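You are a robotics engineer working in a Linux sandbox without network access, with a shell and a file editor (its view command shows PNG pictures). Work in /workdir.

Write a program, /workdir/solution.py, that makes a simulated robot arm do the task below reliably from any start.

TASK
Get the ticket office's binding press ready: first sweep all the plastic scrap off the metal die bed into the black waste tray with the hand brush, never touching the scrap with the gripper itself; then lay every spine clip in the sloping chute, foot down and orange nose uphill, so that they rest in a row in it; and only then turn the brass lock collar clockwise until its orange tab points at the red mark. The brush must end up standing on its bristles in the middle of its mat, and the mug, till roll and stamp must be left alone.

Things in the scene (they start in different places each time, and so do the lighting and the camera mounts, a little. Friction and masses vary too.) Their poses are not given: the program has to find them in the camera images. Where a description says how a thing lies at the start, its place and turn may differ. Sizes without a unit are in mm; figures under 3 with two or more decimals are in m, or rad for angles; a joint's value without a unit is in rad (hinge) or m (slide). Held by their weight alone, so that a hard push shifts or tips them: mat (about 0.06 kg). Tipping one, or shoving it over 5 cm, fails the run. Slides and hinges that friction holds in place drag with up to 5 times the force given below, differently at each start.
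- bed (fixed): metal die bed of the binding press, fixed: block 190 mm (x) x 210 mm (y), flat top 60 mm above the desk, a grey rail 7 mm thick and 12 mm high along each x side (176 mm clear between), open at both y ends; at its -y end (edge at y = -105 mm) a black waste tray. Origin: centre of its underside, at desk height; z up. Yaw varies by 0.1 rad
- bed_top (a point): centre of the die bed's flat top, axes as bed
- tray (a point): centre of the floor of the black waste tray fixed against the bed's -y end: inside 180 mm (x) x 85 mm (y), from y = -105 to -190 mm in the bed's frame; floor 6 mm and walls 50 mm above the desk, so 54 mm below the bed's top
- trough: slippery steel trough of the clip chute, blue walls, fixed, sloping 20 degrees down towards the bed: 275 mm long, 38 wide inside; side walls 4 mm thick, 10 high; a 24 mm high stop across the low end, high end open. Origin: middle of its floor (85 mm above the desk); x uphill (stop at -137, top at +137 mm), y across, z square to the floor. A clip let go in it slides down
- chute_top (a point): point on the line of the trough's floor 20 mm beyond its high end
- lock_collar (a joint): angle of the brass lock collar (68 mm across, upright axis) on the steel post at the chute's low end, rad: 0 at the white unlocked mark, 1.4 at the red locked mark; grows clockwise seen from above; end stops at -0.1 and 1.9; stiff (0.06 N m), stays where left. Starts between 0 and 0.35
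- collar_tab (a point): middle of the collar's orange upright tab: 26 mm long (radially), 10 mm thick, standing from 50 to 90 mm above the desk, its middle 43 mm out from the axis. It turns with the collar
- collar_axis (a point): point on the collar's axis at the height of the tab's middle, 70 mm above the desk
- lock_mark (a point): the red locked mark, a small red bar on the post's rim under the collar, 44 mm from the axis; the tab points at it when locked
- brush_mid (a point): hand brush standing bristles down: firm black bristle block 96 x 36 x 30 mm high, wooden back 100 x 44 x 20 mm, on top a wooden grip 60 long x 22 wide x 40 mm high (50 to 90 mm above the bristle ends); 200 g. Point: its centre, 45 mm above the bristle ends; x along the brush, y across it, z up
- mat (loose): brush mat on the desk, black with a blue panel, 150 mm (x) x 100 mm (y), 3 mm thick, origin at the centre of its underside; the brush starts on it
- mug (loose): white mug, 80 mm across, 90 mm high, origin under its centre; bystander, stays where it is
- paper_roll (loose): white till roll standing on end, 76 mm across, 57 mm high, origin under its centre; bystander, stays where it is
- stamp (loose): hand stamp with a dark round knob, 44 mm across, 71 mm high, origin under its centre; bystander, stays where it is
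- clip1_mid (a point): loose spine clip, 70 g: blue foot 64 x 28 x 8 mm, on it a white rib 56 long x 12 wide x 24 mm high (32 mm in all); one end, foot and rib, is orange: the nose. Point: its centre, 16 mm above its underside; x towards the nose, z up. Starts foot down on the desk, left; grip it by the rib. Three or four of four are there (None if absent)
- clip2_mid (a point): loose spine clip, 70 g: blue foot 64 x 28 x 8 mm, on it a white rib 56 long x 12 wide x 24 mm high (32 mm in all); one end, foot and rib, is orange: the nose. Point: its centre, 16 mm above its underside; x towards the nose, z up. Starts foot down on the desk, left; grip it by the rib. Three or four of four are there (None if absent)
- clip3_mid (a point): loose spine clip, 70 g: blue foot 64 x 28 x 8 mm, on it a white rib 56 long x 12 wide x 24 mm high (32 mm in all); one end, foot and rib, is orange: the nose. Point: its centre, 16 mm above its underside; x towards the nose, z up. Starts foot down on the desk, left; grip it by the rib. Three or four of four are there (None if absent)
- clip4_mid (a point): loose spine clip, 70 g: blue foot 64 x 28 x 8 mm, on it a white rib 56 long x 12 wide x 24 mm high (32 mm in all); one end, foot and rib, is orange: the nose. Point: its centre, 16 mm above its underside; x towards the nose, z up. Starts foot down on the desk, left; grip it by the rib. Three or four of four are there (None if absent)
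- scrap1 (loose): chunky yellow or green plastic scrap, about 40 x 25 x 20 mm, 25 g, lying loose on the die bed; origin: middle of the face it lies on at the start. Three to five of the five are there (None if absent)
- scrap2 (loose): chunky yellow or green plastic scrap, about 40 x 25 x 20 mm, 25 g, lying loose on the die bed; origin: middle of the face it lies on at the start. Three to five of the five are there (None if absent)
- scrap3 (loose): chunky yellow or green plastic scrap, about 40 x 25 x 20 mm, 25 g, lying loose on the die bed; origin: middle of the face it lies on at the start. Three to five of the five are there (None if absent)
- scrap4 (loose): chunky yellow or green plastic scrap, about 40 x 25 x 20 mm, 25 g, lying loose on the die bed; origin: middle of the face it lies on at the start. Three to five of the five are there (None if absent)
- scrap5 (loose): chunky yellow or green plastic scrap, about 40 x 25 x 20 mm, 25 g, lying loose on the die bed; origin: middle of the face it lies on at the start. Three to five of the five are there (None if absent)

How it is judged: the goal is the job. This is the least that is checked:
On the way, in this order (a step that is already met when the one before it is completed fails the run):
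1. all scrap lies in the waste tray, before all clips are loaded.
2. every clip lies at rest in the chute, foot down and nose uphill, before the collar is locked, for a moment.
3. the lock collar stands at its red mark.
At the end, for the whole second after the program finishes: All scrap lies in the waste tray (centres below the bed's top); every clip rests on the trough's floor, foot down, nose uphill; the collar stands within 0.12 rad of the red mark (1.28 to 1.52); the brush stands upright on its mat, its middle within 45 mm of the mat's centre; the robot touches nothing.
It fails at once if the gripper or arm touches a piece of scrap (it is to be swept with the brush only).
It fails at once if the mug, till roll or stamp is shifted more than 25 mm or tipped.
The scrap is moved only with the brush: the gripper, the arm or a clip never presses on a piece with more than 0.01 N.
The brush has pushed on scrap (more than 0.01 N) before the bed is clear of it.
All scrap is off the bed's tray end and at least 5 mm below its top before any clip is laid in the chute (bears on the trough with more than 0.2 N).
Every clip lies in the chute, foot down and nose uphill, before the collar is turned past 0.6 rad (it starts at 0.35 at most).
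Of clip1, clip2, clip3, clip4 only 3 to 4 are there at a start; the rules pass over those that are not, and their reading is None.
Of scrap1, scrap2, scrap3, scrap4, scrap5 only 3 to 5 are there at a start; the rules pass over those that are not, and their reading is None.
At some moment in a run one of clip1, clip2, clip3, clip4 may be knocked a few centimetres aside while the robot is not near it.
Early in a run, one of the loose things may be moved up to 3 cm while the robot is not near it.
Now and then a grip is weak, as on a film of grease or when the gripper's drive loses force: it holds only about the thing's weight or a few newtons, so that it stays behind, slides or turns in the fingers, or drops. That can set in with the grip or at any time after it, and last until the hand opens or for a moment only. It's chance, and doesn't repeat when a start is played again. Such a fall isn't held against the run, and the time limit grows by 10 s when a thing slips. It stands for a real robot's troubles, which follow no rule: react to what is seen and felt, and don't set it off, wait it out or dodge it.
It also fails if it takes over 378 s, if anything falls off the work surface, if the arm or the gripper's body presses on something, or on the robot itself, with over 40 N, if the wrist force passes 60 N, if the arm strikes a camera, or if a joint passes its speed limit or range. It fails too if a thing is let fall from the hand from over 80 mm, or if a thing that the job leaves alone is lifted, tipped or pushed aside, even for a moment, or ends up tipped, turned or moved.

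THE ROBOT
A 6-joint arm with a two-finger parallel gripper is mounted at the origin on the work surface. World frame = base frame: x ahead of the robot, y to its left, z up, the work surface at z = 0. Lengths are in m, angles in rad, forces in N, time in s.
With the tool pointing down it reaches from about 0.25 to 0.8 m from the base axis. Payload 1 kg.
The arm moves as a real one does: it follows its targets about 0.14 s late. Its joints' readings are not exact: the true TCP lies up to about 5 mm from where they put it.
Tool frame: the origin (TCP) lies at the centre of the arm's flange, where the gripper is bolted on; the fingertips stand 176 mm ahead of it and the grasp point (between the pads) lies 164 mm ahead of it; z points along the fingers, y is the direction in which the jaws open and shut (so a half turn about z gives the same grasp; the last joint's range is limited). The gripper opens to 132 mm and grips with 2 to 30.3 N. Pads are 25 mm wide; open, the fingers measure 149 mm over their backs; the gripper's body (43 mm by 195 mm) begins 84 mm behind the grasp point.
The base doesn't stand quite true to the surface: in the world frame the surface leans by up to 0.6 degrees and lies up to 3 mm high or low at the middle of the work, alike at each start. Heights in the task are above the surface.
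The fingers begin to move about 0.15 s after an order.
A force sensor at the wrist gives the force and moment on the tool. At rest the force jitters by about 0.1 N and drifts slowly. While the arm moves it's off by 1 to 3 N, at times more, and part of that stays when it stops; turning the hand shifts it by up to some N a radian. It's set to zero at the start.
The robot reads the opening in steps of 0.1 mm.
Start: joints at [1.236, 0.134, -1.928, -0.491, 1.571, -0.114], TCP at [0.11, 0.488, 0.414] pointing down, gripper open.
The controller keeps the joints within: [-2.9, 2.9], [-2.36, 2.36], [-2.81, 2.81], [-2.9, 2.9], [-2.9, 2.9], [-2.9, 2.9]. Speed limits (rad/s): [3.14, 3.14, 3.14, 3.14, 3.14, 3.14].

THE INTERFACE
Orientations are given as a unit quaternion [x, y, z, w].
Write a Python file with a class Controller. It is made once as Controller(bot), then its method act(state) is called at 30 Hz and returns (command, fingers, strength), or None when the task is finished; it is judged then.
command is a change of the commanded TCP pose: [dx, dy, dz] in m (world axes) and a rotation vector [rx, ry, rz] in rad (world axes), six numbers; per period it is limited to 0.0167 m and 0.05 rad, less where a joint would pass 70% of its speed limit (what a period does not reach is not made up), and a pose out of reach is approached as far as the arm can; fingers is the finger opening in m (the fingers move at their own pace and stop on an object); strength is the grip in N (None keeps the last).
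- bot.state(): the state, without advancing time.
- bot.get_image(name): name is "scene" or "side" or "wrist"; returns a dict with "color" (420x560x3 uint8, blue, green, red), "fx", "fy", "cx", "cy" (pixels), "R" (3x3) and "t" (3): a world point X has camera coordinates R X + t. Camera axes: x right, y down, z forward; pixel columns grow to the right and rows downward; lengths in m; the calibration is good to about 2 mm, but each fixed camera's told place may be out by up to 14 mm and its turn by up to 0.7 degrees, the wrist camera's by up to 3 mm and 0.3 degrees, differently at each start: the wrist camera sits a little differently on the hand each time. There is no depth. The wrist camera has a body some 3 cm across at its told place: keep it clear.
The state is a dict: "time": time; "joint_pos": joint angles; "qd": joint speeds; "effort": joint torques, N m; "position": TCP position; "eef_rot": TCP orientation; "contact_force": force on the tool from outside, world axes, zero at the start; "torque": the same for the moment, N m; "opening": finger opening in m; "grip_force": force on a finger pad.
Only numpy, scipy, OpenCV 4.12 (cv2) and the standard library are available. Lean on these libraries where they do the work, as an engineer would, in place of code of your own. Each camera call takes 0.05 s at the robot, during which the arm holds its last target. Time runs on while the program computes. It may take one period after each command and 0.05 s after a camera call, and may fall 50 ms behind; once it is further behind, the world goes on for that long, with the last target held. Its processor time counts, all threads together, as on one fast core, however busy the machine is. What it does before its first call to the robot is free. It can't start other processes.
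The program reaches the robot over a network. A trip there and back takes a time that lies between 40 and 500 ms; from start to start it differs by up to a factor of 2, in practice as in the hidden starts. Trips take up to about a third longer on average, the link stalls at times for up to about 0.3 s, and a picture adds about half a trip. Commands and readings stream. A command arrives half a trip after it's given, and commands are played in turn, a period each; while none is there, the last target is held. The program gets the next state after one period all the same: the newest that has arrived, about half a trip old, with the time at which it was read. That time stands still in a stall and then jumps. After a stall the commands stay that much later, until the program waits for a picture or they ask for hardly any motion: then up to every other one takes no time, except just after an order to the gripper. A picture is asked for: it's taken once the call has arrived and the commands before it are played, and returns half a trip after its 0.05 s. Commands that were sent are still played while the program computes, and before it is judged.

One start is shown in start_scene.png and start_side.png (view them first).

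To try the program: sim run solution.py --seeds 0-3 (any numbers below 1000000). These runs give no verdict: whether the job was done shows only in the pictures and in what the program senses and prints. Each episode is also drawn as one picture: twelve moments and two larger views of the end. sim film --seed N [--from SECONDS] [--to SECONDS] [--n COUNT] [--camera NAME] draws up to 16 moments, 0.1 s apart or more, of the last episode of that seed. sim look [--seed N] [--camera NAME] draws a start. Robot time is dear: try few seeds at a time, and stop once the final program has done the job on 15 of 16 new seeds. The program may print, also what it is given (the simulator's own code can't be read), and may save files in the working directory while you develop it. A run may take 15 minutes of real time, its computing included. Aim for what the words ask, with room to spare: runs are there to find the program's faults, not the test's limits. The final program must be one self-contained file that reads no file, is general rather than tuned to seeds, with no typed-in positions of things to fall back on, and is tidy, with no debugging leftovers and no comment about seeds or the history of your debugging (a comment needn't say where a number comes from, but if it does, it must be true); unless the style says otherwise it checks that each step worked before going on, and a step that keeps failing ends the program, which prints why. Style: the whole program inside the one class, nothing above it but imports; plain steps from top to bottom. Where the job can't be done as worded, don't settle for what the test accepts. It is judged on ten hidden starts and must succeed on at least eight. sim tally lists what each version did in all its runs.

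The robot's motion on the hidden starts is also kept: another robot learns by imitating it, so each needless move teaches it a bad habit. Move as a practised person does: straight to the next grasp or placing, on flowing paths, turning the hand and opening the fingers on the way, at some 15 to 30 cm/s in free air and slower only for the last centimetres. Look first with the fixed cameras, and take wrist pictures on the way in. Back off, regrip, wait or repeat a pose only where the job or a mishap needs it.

View /workdir/start_scene.png

View /workdir/start_side.png

```bash
cd /workdir; ls -la; sim --help; sim run --help; sim look --help; sim film --help; nproc; python3 -V
```

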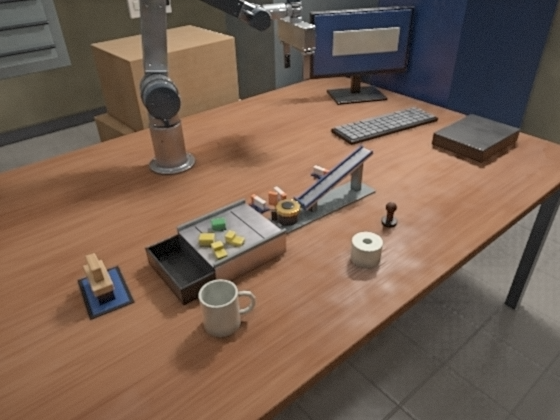

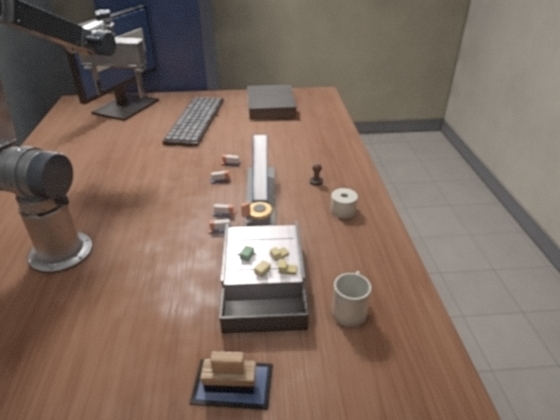

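```text
total 604
drwxr-xr-x  3 agent agent   4096 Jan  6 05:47 .
drwxr-xr-x 23 root  root    4096 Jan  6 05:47 ..
drwxr-xr-x  2 agent agent   4096 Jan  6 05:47 pics
-rw-r--r--  1 agent agent 316943 Jan  1  1970 start_scene.png
-rw-r--r--  1 agent agent 285752 Jan  1  1970 start_side.png
usage: sim [-h] {run,look,film,tally} ...

positional arguments:
  {run,look,film,tally}

options:
  -h, --help            show this help message and exit
usage: sim run [-h] [--seeds SEEDS] [--film] program

positional arguments:
  program

options:
  -h, --help     show this help message and exit
  --seeds SEEDS
  --film
usage: sim look [-h] [--seed SEED] [--camera CAMERA]

options:
  -h, --help       show this help message and exit
  --seed SEED
  --camera CAMERA
usage: sim film [-h] [--seed SEED] [--from START] [--to STOP] [--n N]
                [--camera CAMERA]

options:
  -h, --help       show this help message and exit
  --seed SEED
  --from START
  --to STOP
  --n N
  --camera CAMERA
4
Python 3.13.15
```

```bash
cd /workdir; mkdir -p d; cat > probe.py <<'E'
import numpy as np, cv2, pickle, time, os
class Controller:
    def __init__(s,bot):
        s.bot=bot; s.n=0
        st=bot.state(); print(st)
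        ims={}
        for n in ['scene','side','wrist']:
            ims[n]=bot.get_image(n); print(n,bot.state()['time'],{k:v for k,v in ims[n].items() if k!='color'})
        k=len(os.listdir('/workdir/d'))
        pickle.dump((st,ims),open('/workdir/d/p_%d_%d.pkl'%(k,os.getpid()),'wb'))
    def act(s,st):
        return None
E
time sim run probe.py --seeds 0-1; ls d pics; python3 -c "import matplotlib; print('mpl')"; pip list 2>/dev/null
```

```bash
cd /workdir; time sim look --seed 2; sim look --seed 2 --camera wrist; ls pics
```

```text
seed 0: ran (3.08 s)
  peaks (forces smoothed over 0.04 s; joint_speed as a share of its limit): {'wrist_N': 0.01, 'joint_speed': 0.0}
  printed:
    {'time': 0.0, 'joint_pos': array([ 1.23617805,  0.13446474, -1.92928548, -0.49061274,  1.57079905,
           -0.11385901]), 'qd': array([ 7.56946924e-04, -4.06058145e-04, -1.51825730e-03, -9.76947400e-05,
           -1.00336339e-03,  2.35169700e-04]), 'effort': array([-3.96129923e-04, -1.21967636e+01,  9.60000829e+00, -1.95829202e+00,
           -1.09531706e-03,  4.80322867e-03]), 'position': array([0.10947379, 0.48769124, 0.41331363]), 'eef_rot': array([ 7.80694837e-01,  6.24911354e-01, -9.91779440e-04,  6.21790864e-04]), 'contact_force': array([0., 0., 0.]), 'torque': array([-4.48906884e-05, -6.31626328e-04,  3.82077335e-04]), 'grip_force': 0.0, 'opening': 0.13173600000000002}
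    scene 0.4 {'fx': 444.38940497323347, 'fy': 444.38940497323347, 'cx': 282.99716529125067, 'cy': 208.92188142842454, 'R': array([[ 0.61808797,  0.7861083 ,  0.00099622],
           [ 0.45903877, -0.3598959 , -0.8122551 ],
           [-0.63816194,  0.50250241, -0.58330152]]), 't': array([-0.35655972, -0.17954187,  1.60585826])}
    side 1.0 {'fx': 445.9206765660279, 'fy': 445.9206765660279, 'cx': 279.8112286562475, 'cy': 209.58627526408713, 'R': array([[ 0.99621126, -0.0869556 ,  0.00136352],
           [-0.04787853, -0.56147678, -0.82610621],
           [ 0.07260015,  0.82291102, -0.5635128 ]]), 't': array([-0.59532492,  0.10343868,  1.17845777])}
    wrist 1.6083 {'fx': 291.61764954215096, 'fy': 291.61764954215096, 'cx': 281.4601149841715, 'cy': 209.53034481984523, 'R': array([[ 9.75852463e-01, -2.18429814e-01,  6.21402917e-04],
           [-2.10380132e-01, -9.39117035e-01,  2.71660440e-01],
           [-5.87551693e-02, -2.65231241e-01, -9.62392965e-01]]), 't': array([0.0060317 , 0.44503606, 0.53425108])}
seed 1: ran (3.17 s)
  peaks (forces smoothed over 0.04 s; joint_speed as a share of its limit): {'wrist_N': 0.01, 'joint_speed': 0.0}
  printed:
    {'time': 0.0, 'joint_pos': array([ 1.23620548,  0.13448987, -1.92932372, -0.49064003,  1.5708068 ,
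           -0.11378647]), 'qd': array([-0.00019266,  0.00026335, -0.00131572,  0.00041667,  0.00163911,
            0.00143336]), 'effort': array([ 2.20061053e-03, -1.22124661e+01,  9.60593496e+00, -1.95651370e+00,
            1.21370944e-02,  1.11645326e-02]), 'position': array([0.10945935, 0.48769212, 0.41328828]), 'eef_rot': array([ 7.80708919e-01,  6.24893727e-01, -1.00908276e-03,  6.28162233e-04]), 'contact_force': array([0., 0., 0.]), 'torque': array([0.00732091, 0.00488032, 0.0027586 ]), 'grip_force': 0.0, 'opening': 0.13173600000000002}
    scene 0.4167 {'fx': 444.38940497323347, 'fy': 444.38940497323347, 'cx': 282.99716529125067, 'cy': 208.92188142842454, 'R': array([[ 0.62963461,  0.77685138,  0.00788645],
           [ 0.43953885, -0.34783718, -0.82813942],
           [-0.64059805,  0.52489164, -0.56046668]]), 't': array([-0.37139953, -0.18145335,  1.59259783])}
    side 1.0833 {'fx': 445.9206765660279, 'fy': 445.9206765660279, 'cx': 279.8112286562475, 'cy': 209.58627526408713, 'R': array([[ 0.99358515, -0.11002804, -0.02612241],
           [-0.08479447, -0.57202493, -0.81584152],
           [ 0.07482277,  0.81282305, -0.57768524]]), 't': array([-0.59349581,  0.12473452,  1.17607892])}
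    wrist 1.6917 {'fx': 291.61764954215096, 'fy': 291.61764954215096, 'cx': 281.4601149841715, 'cy': 209.53034481984523, 'R': array([[ 9.75852507e-01, -2.18429620e-01,  6.21536523e-04],
           [-2.10379978e-01, -9.39117056e-01,  2.71660485e-01],
           [-5.87550010e-02, -2.65231325e-01, -9.62392952e-01]]), 't': array([0.00603114, 0.44503523, 0.53425406])}
2 run
d:
p_0_865.pkl
p_1_864.pkl

pics:

real	0m5.123s
user	0m0.033s
sys	0m0.012s
Traceback (most recent call last):
  File "<string>", line 1, in <module>
    import matplotlib; print('mpl')
    ^^^^^^^^^^^^^^^^^
ModuleNotFoundError: No module named 'matplotlib'
```

```text
picture: /workdir/pics/look_1.png
picture: /workdir/pics/look_2.png
look_1.png
look_2.png

real	0m2.454s
user	0m0.035s
sys	0m0.004s
```

View /workdir/pics/look_1.png

View /workdir/pics/look_2.png

```bash
cd /workdir; cat > v.py <<'E'
import pickle,glob,cv2,numpy as np
from scipy.spatial.transform import Rotation as Ro
np.set_printoptions(precision=4,suppress=True)
def ortho(im,z,x0=.2,x1=.85,y0=-.55,y1=.55,res=.001):
    X,Y=np.meshgrid(np.arange(x0,x1,res),np.arange(y0,y1,res),indexing='ij')
    P=np.stack([X,Y,X*0+z],-1)@im['R'].T+im['t']
    return cv2.remap(im['color'],(im['fx']*P[...,0]/P[...,2]+im['cx']).astype('f4'),(im['fy']*P[...,1]/P[...,2]+im['cy']).astype('f4'),cv2.INTER_CUBIC)
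if __name__=='__main__':
  for f in sorted(glob.glob('d/p_*'))[:1]:
    st,ims=pickle.load(open(f,'rb'))
    for n,im in ims.items(): print(n,-im['R'].T@im['t'])
    Rt=Ro.from_quat(st['eef_rot']).as_matrix(); w=ims['wrist']
    print(Rt, Rt.T@(-w['R'].T@w['t']-st['position']), Rt.T@w['R'].T)
    cv2.imwrite('o.png',np.vstack([ortho(ims['scene'],0),ortho(ims['side'],0)]))
    cv2.imwrite('z.png',np.vstack([cv2.resize(ims['scene']['color'][130:340,60:420],None,fx=3.5,fy=3.5,interpolation=cv2.INTER_CUBIC),cv2.resize(ims['side']['color'][120:420,80:440],None,fx=3.5,fy=3.5,interpolation=cv2.INTER_CUBIC)]))
E
python3 v.py
```

View /workdir/o.png

View /workdir/z.png

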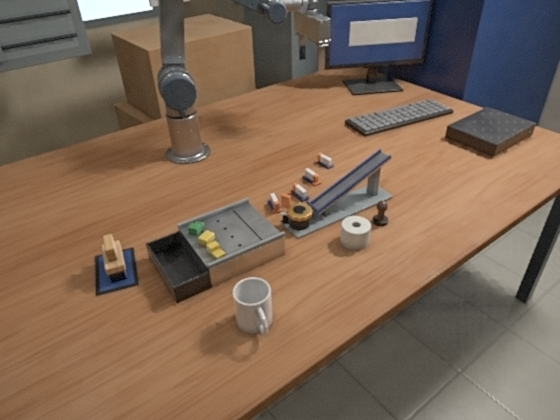

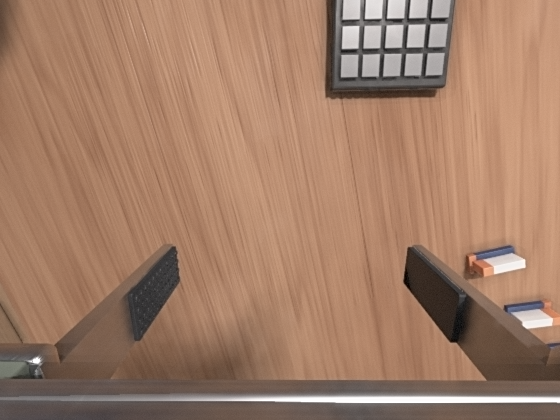

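```text
scene [ 1.3338 -0.6105  0.7453]
side [ 0.5123 -0.9499  0.7657]
wrist [0.1191 0.561  0.3933]
[[ 0.219   0.9757 -0.0008]
 [ 0.9757 -0.219  -0.0022]
 [-0.0024 -0.0003 -1.    ]] [ 0.0737 -0.0066  0.0199] [[ 0.0006 -0.963  -0.2694]
 [ 1.      0.0003  0.001 ]
 [-0.0009 -0.2694  0.963 ]]
```

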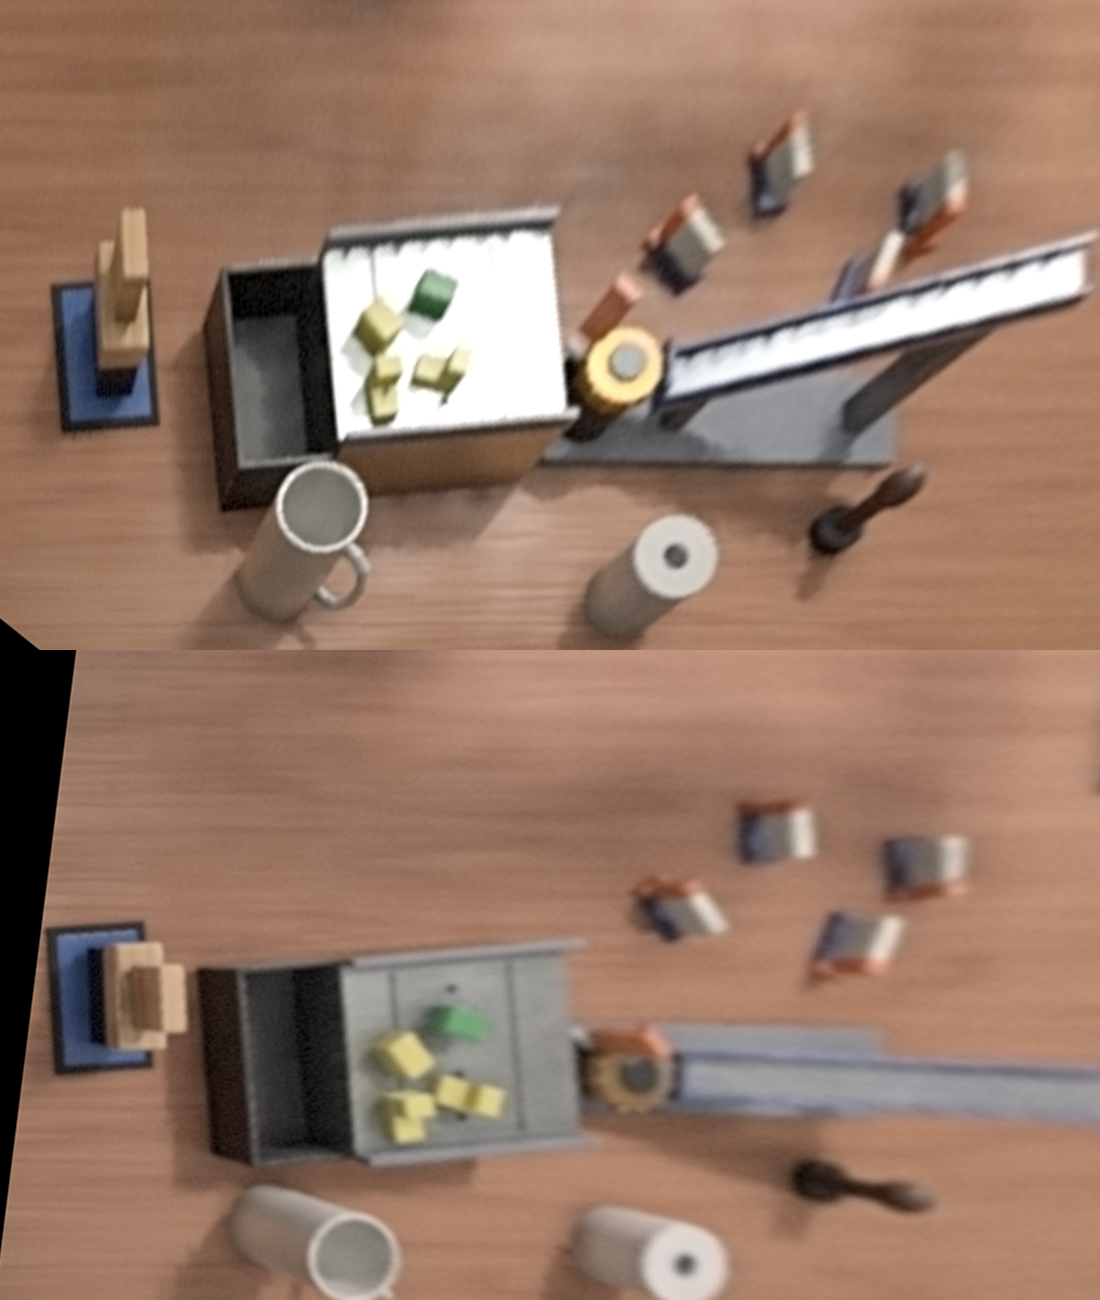

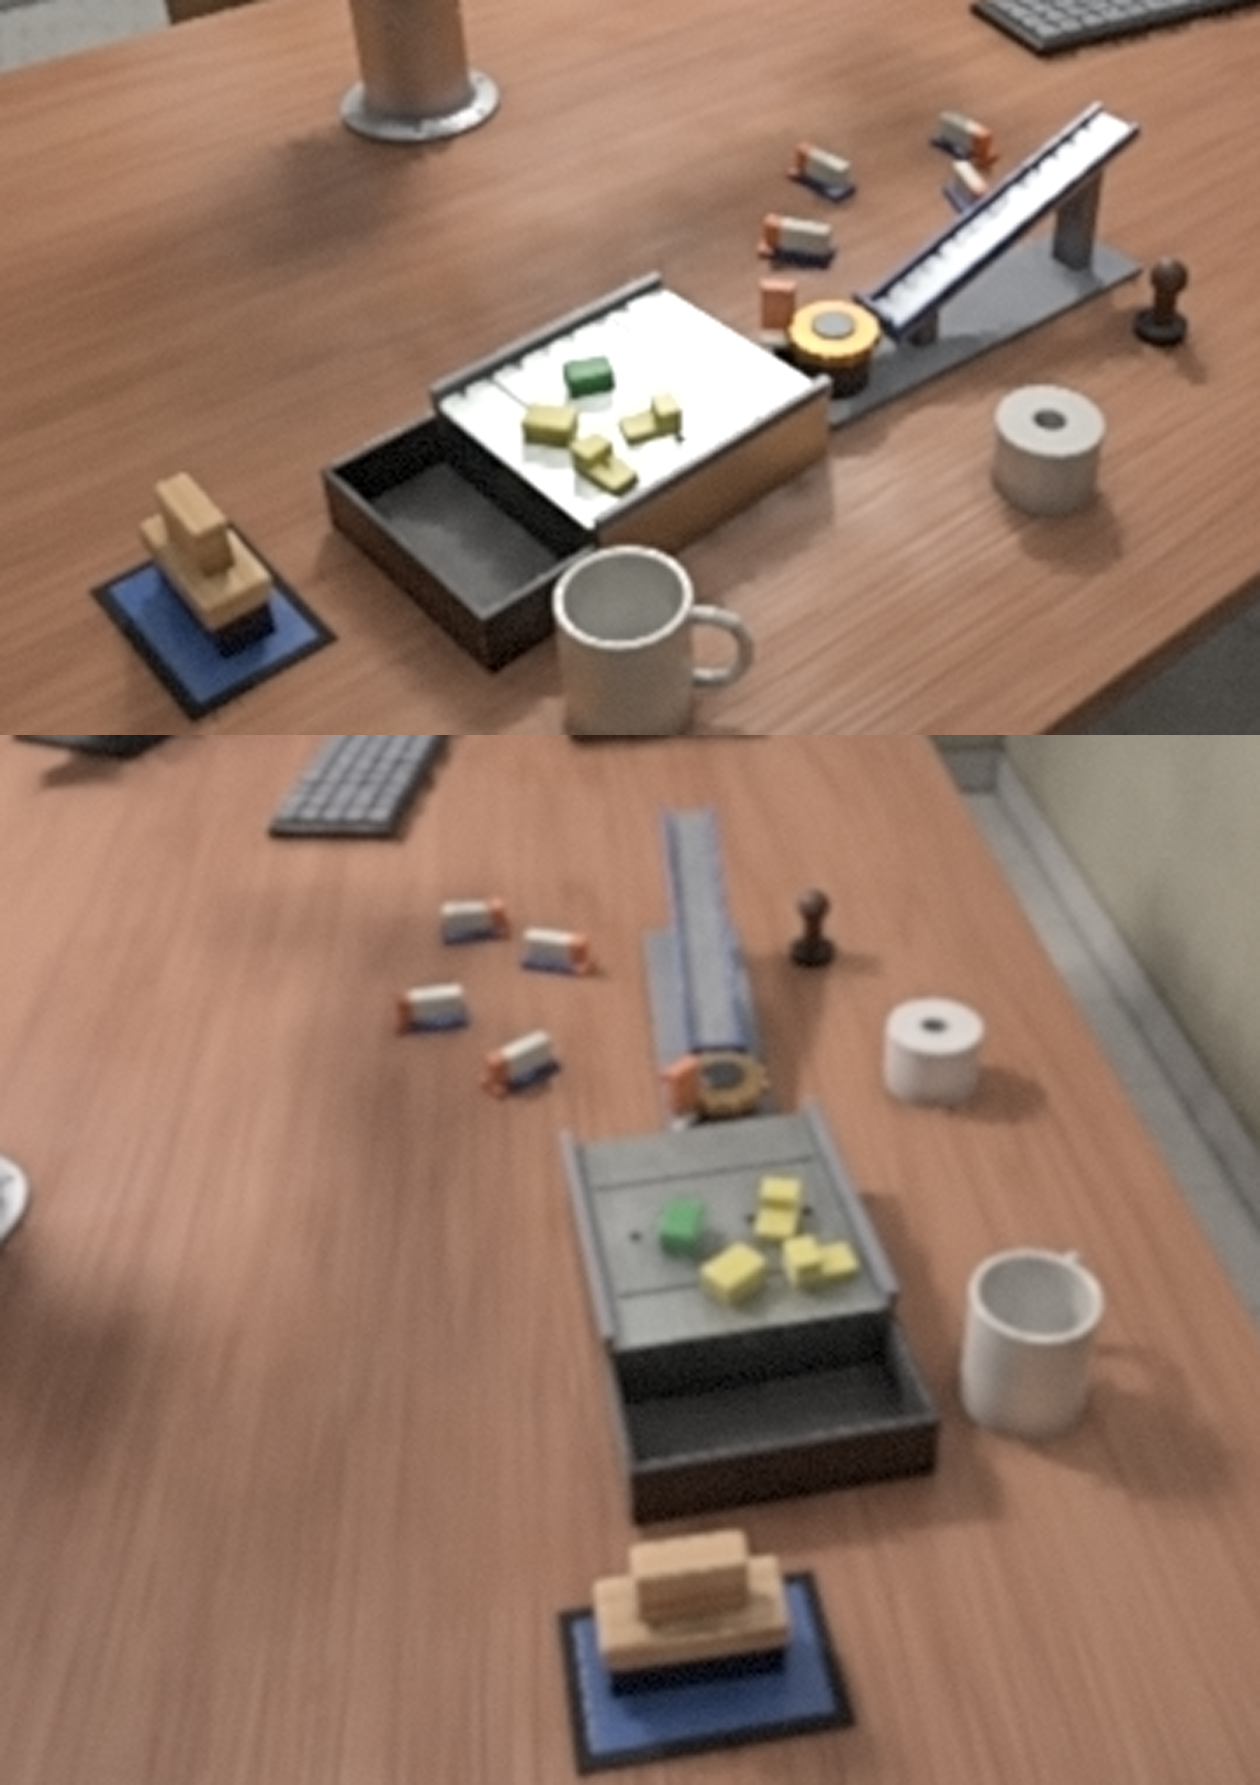

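```bash
cd /workdir; rm d/*; cat > probe.py <<'E'
import numpy as np, cv2, pickle, time, os
from scipy.spatial.transform import Rotation as Ro
class Controller:
    def __init__(s,bot):
        s.bot=bot; s.st=bot.state(); s.p=s.st['position'].copy(); s.R=Ro.from_quat(s.st['eef_rot']); s.g=s.job(); s.w=.132; s.ims={}; s.log=[]
    def act(s,st):
        s.st=st; s.log.append((dict(st),s.p.copy(),s.R.as_quat()))
        return next(s.g,None)
    def pic(s,k,n='wrist'):
        im=s.bot.get_image(n); im['st']=s.bot.state(); im['cmd']=(s.p.copy(),s.R.as_quat()); s.ims[k]=im
    def go(s,g,yaw,w,tilt=0):
        s.w=w
        R=Ro.from_euler('x',tilt)*Ro.from_euler('z',yaw)*Ro.from_euler('x',np.pi)
        p=np.array(g)-R.apply([0,0,.164]); p0=s.p.copy(); R0=s.R; rv=(R*R0.inv()).as_rotvec()
        n=int(30*max(np.linalg.norm(p-p0)/.22,np.linalg.norm(rv)/.8,.6))
        for i in range(1,n+1):
            u=(1-np.cos(np.pi*i/n))/2
            q=p0+u*(p-p0); Q=Ro.from_rotvec(rv*u)*R0
            c=np.r_[q-s.p,(Q*s.R.inv()).as_rotvec()]; s.p=q; s.R=Q
            yield c,s.w,20
    def job(s):
        s.pic('scene','scene'); s.pic('side','side'); s.pic('w0')
        yield from s.go([.40,.25,.17],0,.06); s.pic('clips')
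        yield from s.go([.54,.10,.17],0,.05); s.pic('collar')
        yield from s.go([.54,-.08,.19],0,.06); s.pic('bed')
        yield from s.go([.53,-.43,.15],0,.06); s.pic('brush')
        for i in range(15): yield np.zeros(6),s.w,20
        s.pic('brush2')
        pickle.dump((s.ims,s.log),open('/workdir/d/s_%.3f.pkl'%s.ims['scene']['t'][2],'wb')); print(s.ims['scene']['t'][2])
E
time sim run probe.py --seeds 0-7; ls d pics
```

```text
seed 0: ran (11.68 s)
  peaks (forces smoothed over 0.04 s; joint_speed as a share of its limit): {'wrist_N': 0.99, 'joint_speed': 0.24}
  printed:
    1.6058582599288784
seed 1: ran (12.05 s)
  peaks (forces smoothed over 0.04 s; joint_speed as a share of its limit): {'wrist_N': 0.96, 'joint_speed': 0.24}
  printed:
    1.5925978252000803
seed 2: ran (11.56 s)
  peaks (forces smoothed over 0.04 s; joint_speed as a share of its limit): {'wrist_N': 1.22, 'joint_speed': 0.24}
  printed:
    1.6036647518787295
seed 3: ran (11.22 s)
  peaks (forces smoothed over 0.04 s; joint_speed as a share of its limit): {'wrist_N': 1.37, 'joint_speed': 0.24}
  printed:
    1.609886976666997
seed 4: ran (10.97 s)
  peaks (forces smoothed over 0.04 s; joint_speed as a share of its limit): {'wrist_N': 1.42, 'joint_speed': 0.24}
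  printed:
    1.608547944746011
seed 5: ran (10.68 s)
  peaks (forces smoothed over 0.04 s; joint_speed as a share of its limit): {'wrist_N': 1.18, 'joint_speed': 0.23}
  printed:
    1.6069813140732112
seed 6: ran (11.11 s)
  peaks (forces smoothed over 0.04 s; joint_speed as a share of its limit): {'wrist_N': 1.0, 'joint_speed': 0.24}
  printed:
    1.6020394764291126
seed 7: ran (10.63 s)
  peaks (forces smoothed over 0.04 s; joint_speed as a share of its limit): {'wrist_N': 0.97, 'joint_speed': 0.24}
  printed:
    1.5809454750707805
seed 0 drawn, picture: /workdir/pics/film_10_0.png
seed 1 drawn, picture: /workdir/pics/film_10_1.png
seed 2 drawn, picture: /workdir/pics/film_10_2.png
seed 3 drawn, picture: /workdir/pics/film_10_3.png
seed 4 drawn, picture: /workdir/pics/film_10_4.png
seed 5 drawn, picture: /workdir/pics/film_10_5.png
seed 6 drawn, picture: /workdir/pics/film_10_6.png
seed 7 drawn, picture: /workdir/pics/film_10_7.png
8 run
d:
s_1.581.pkl
s_1.593.pkl
s_1.602.pkl
s_1.604.pkl
s_1.606.pkl
s_1.607.pkl
s_1.609.pkl
s_1.610.pkl

pics:
film_10_0.png
film_10_1.png
film_10_2.png
film_10_3.png
film_10_4.png
film_10_5.png
film_10_6.png
film_10_7.png
look_1.png
look_2.png

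real	0m30.789s
user	0m0.039s
sys	0m0.004s
```

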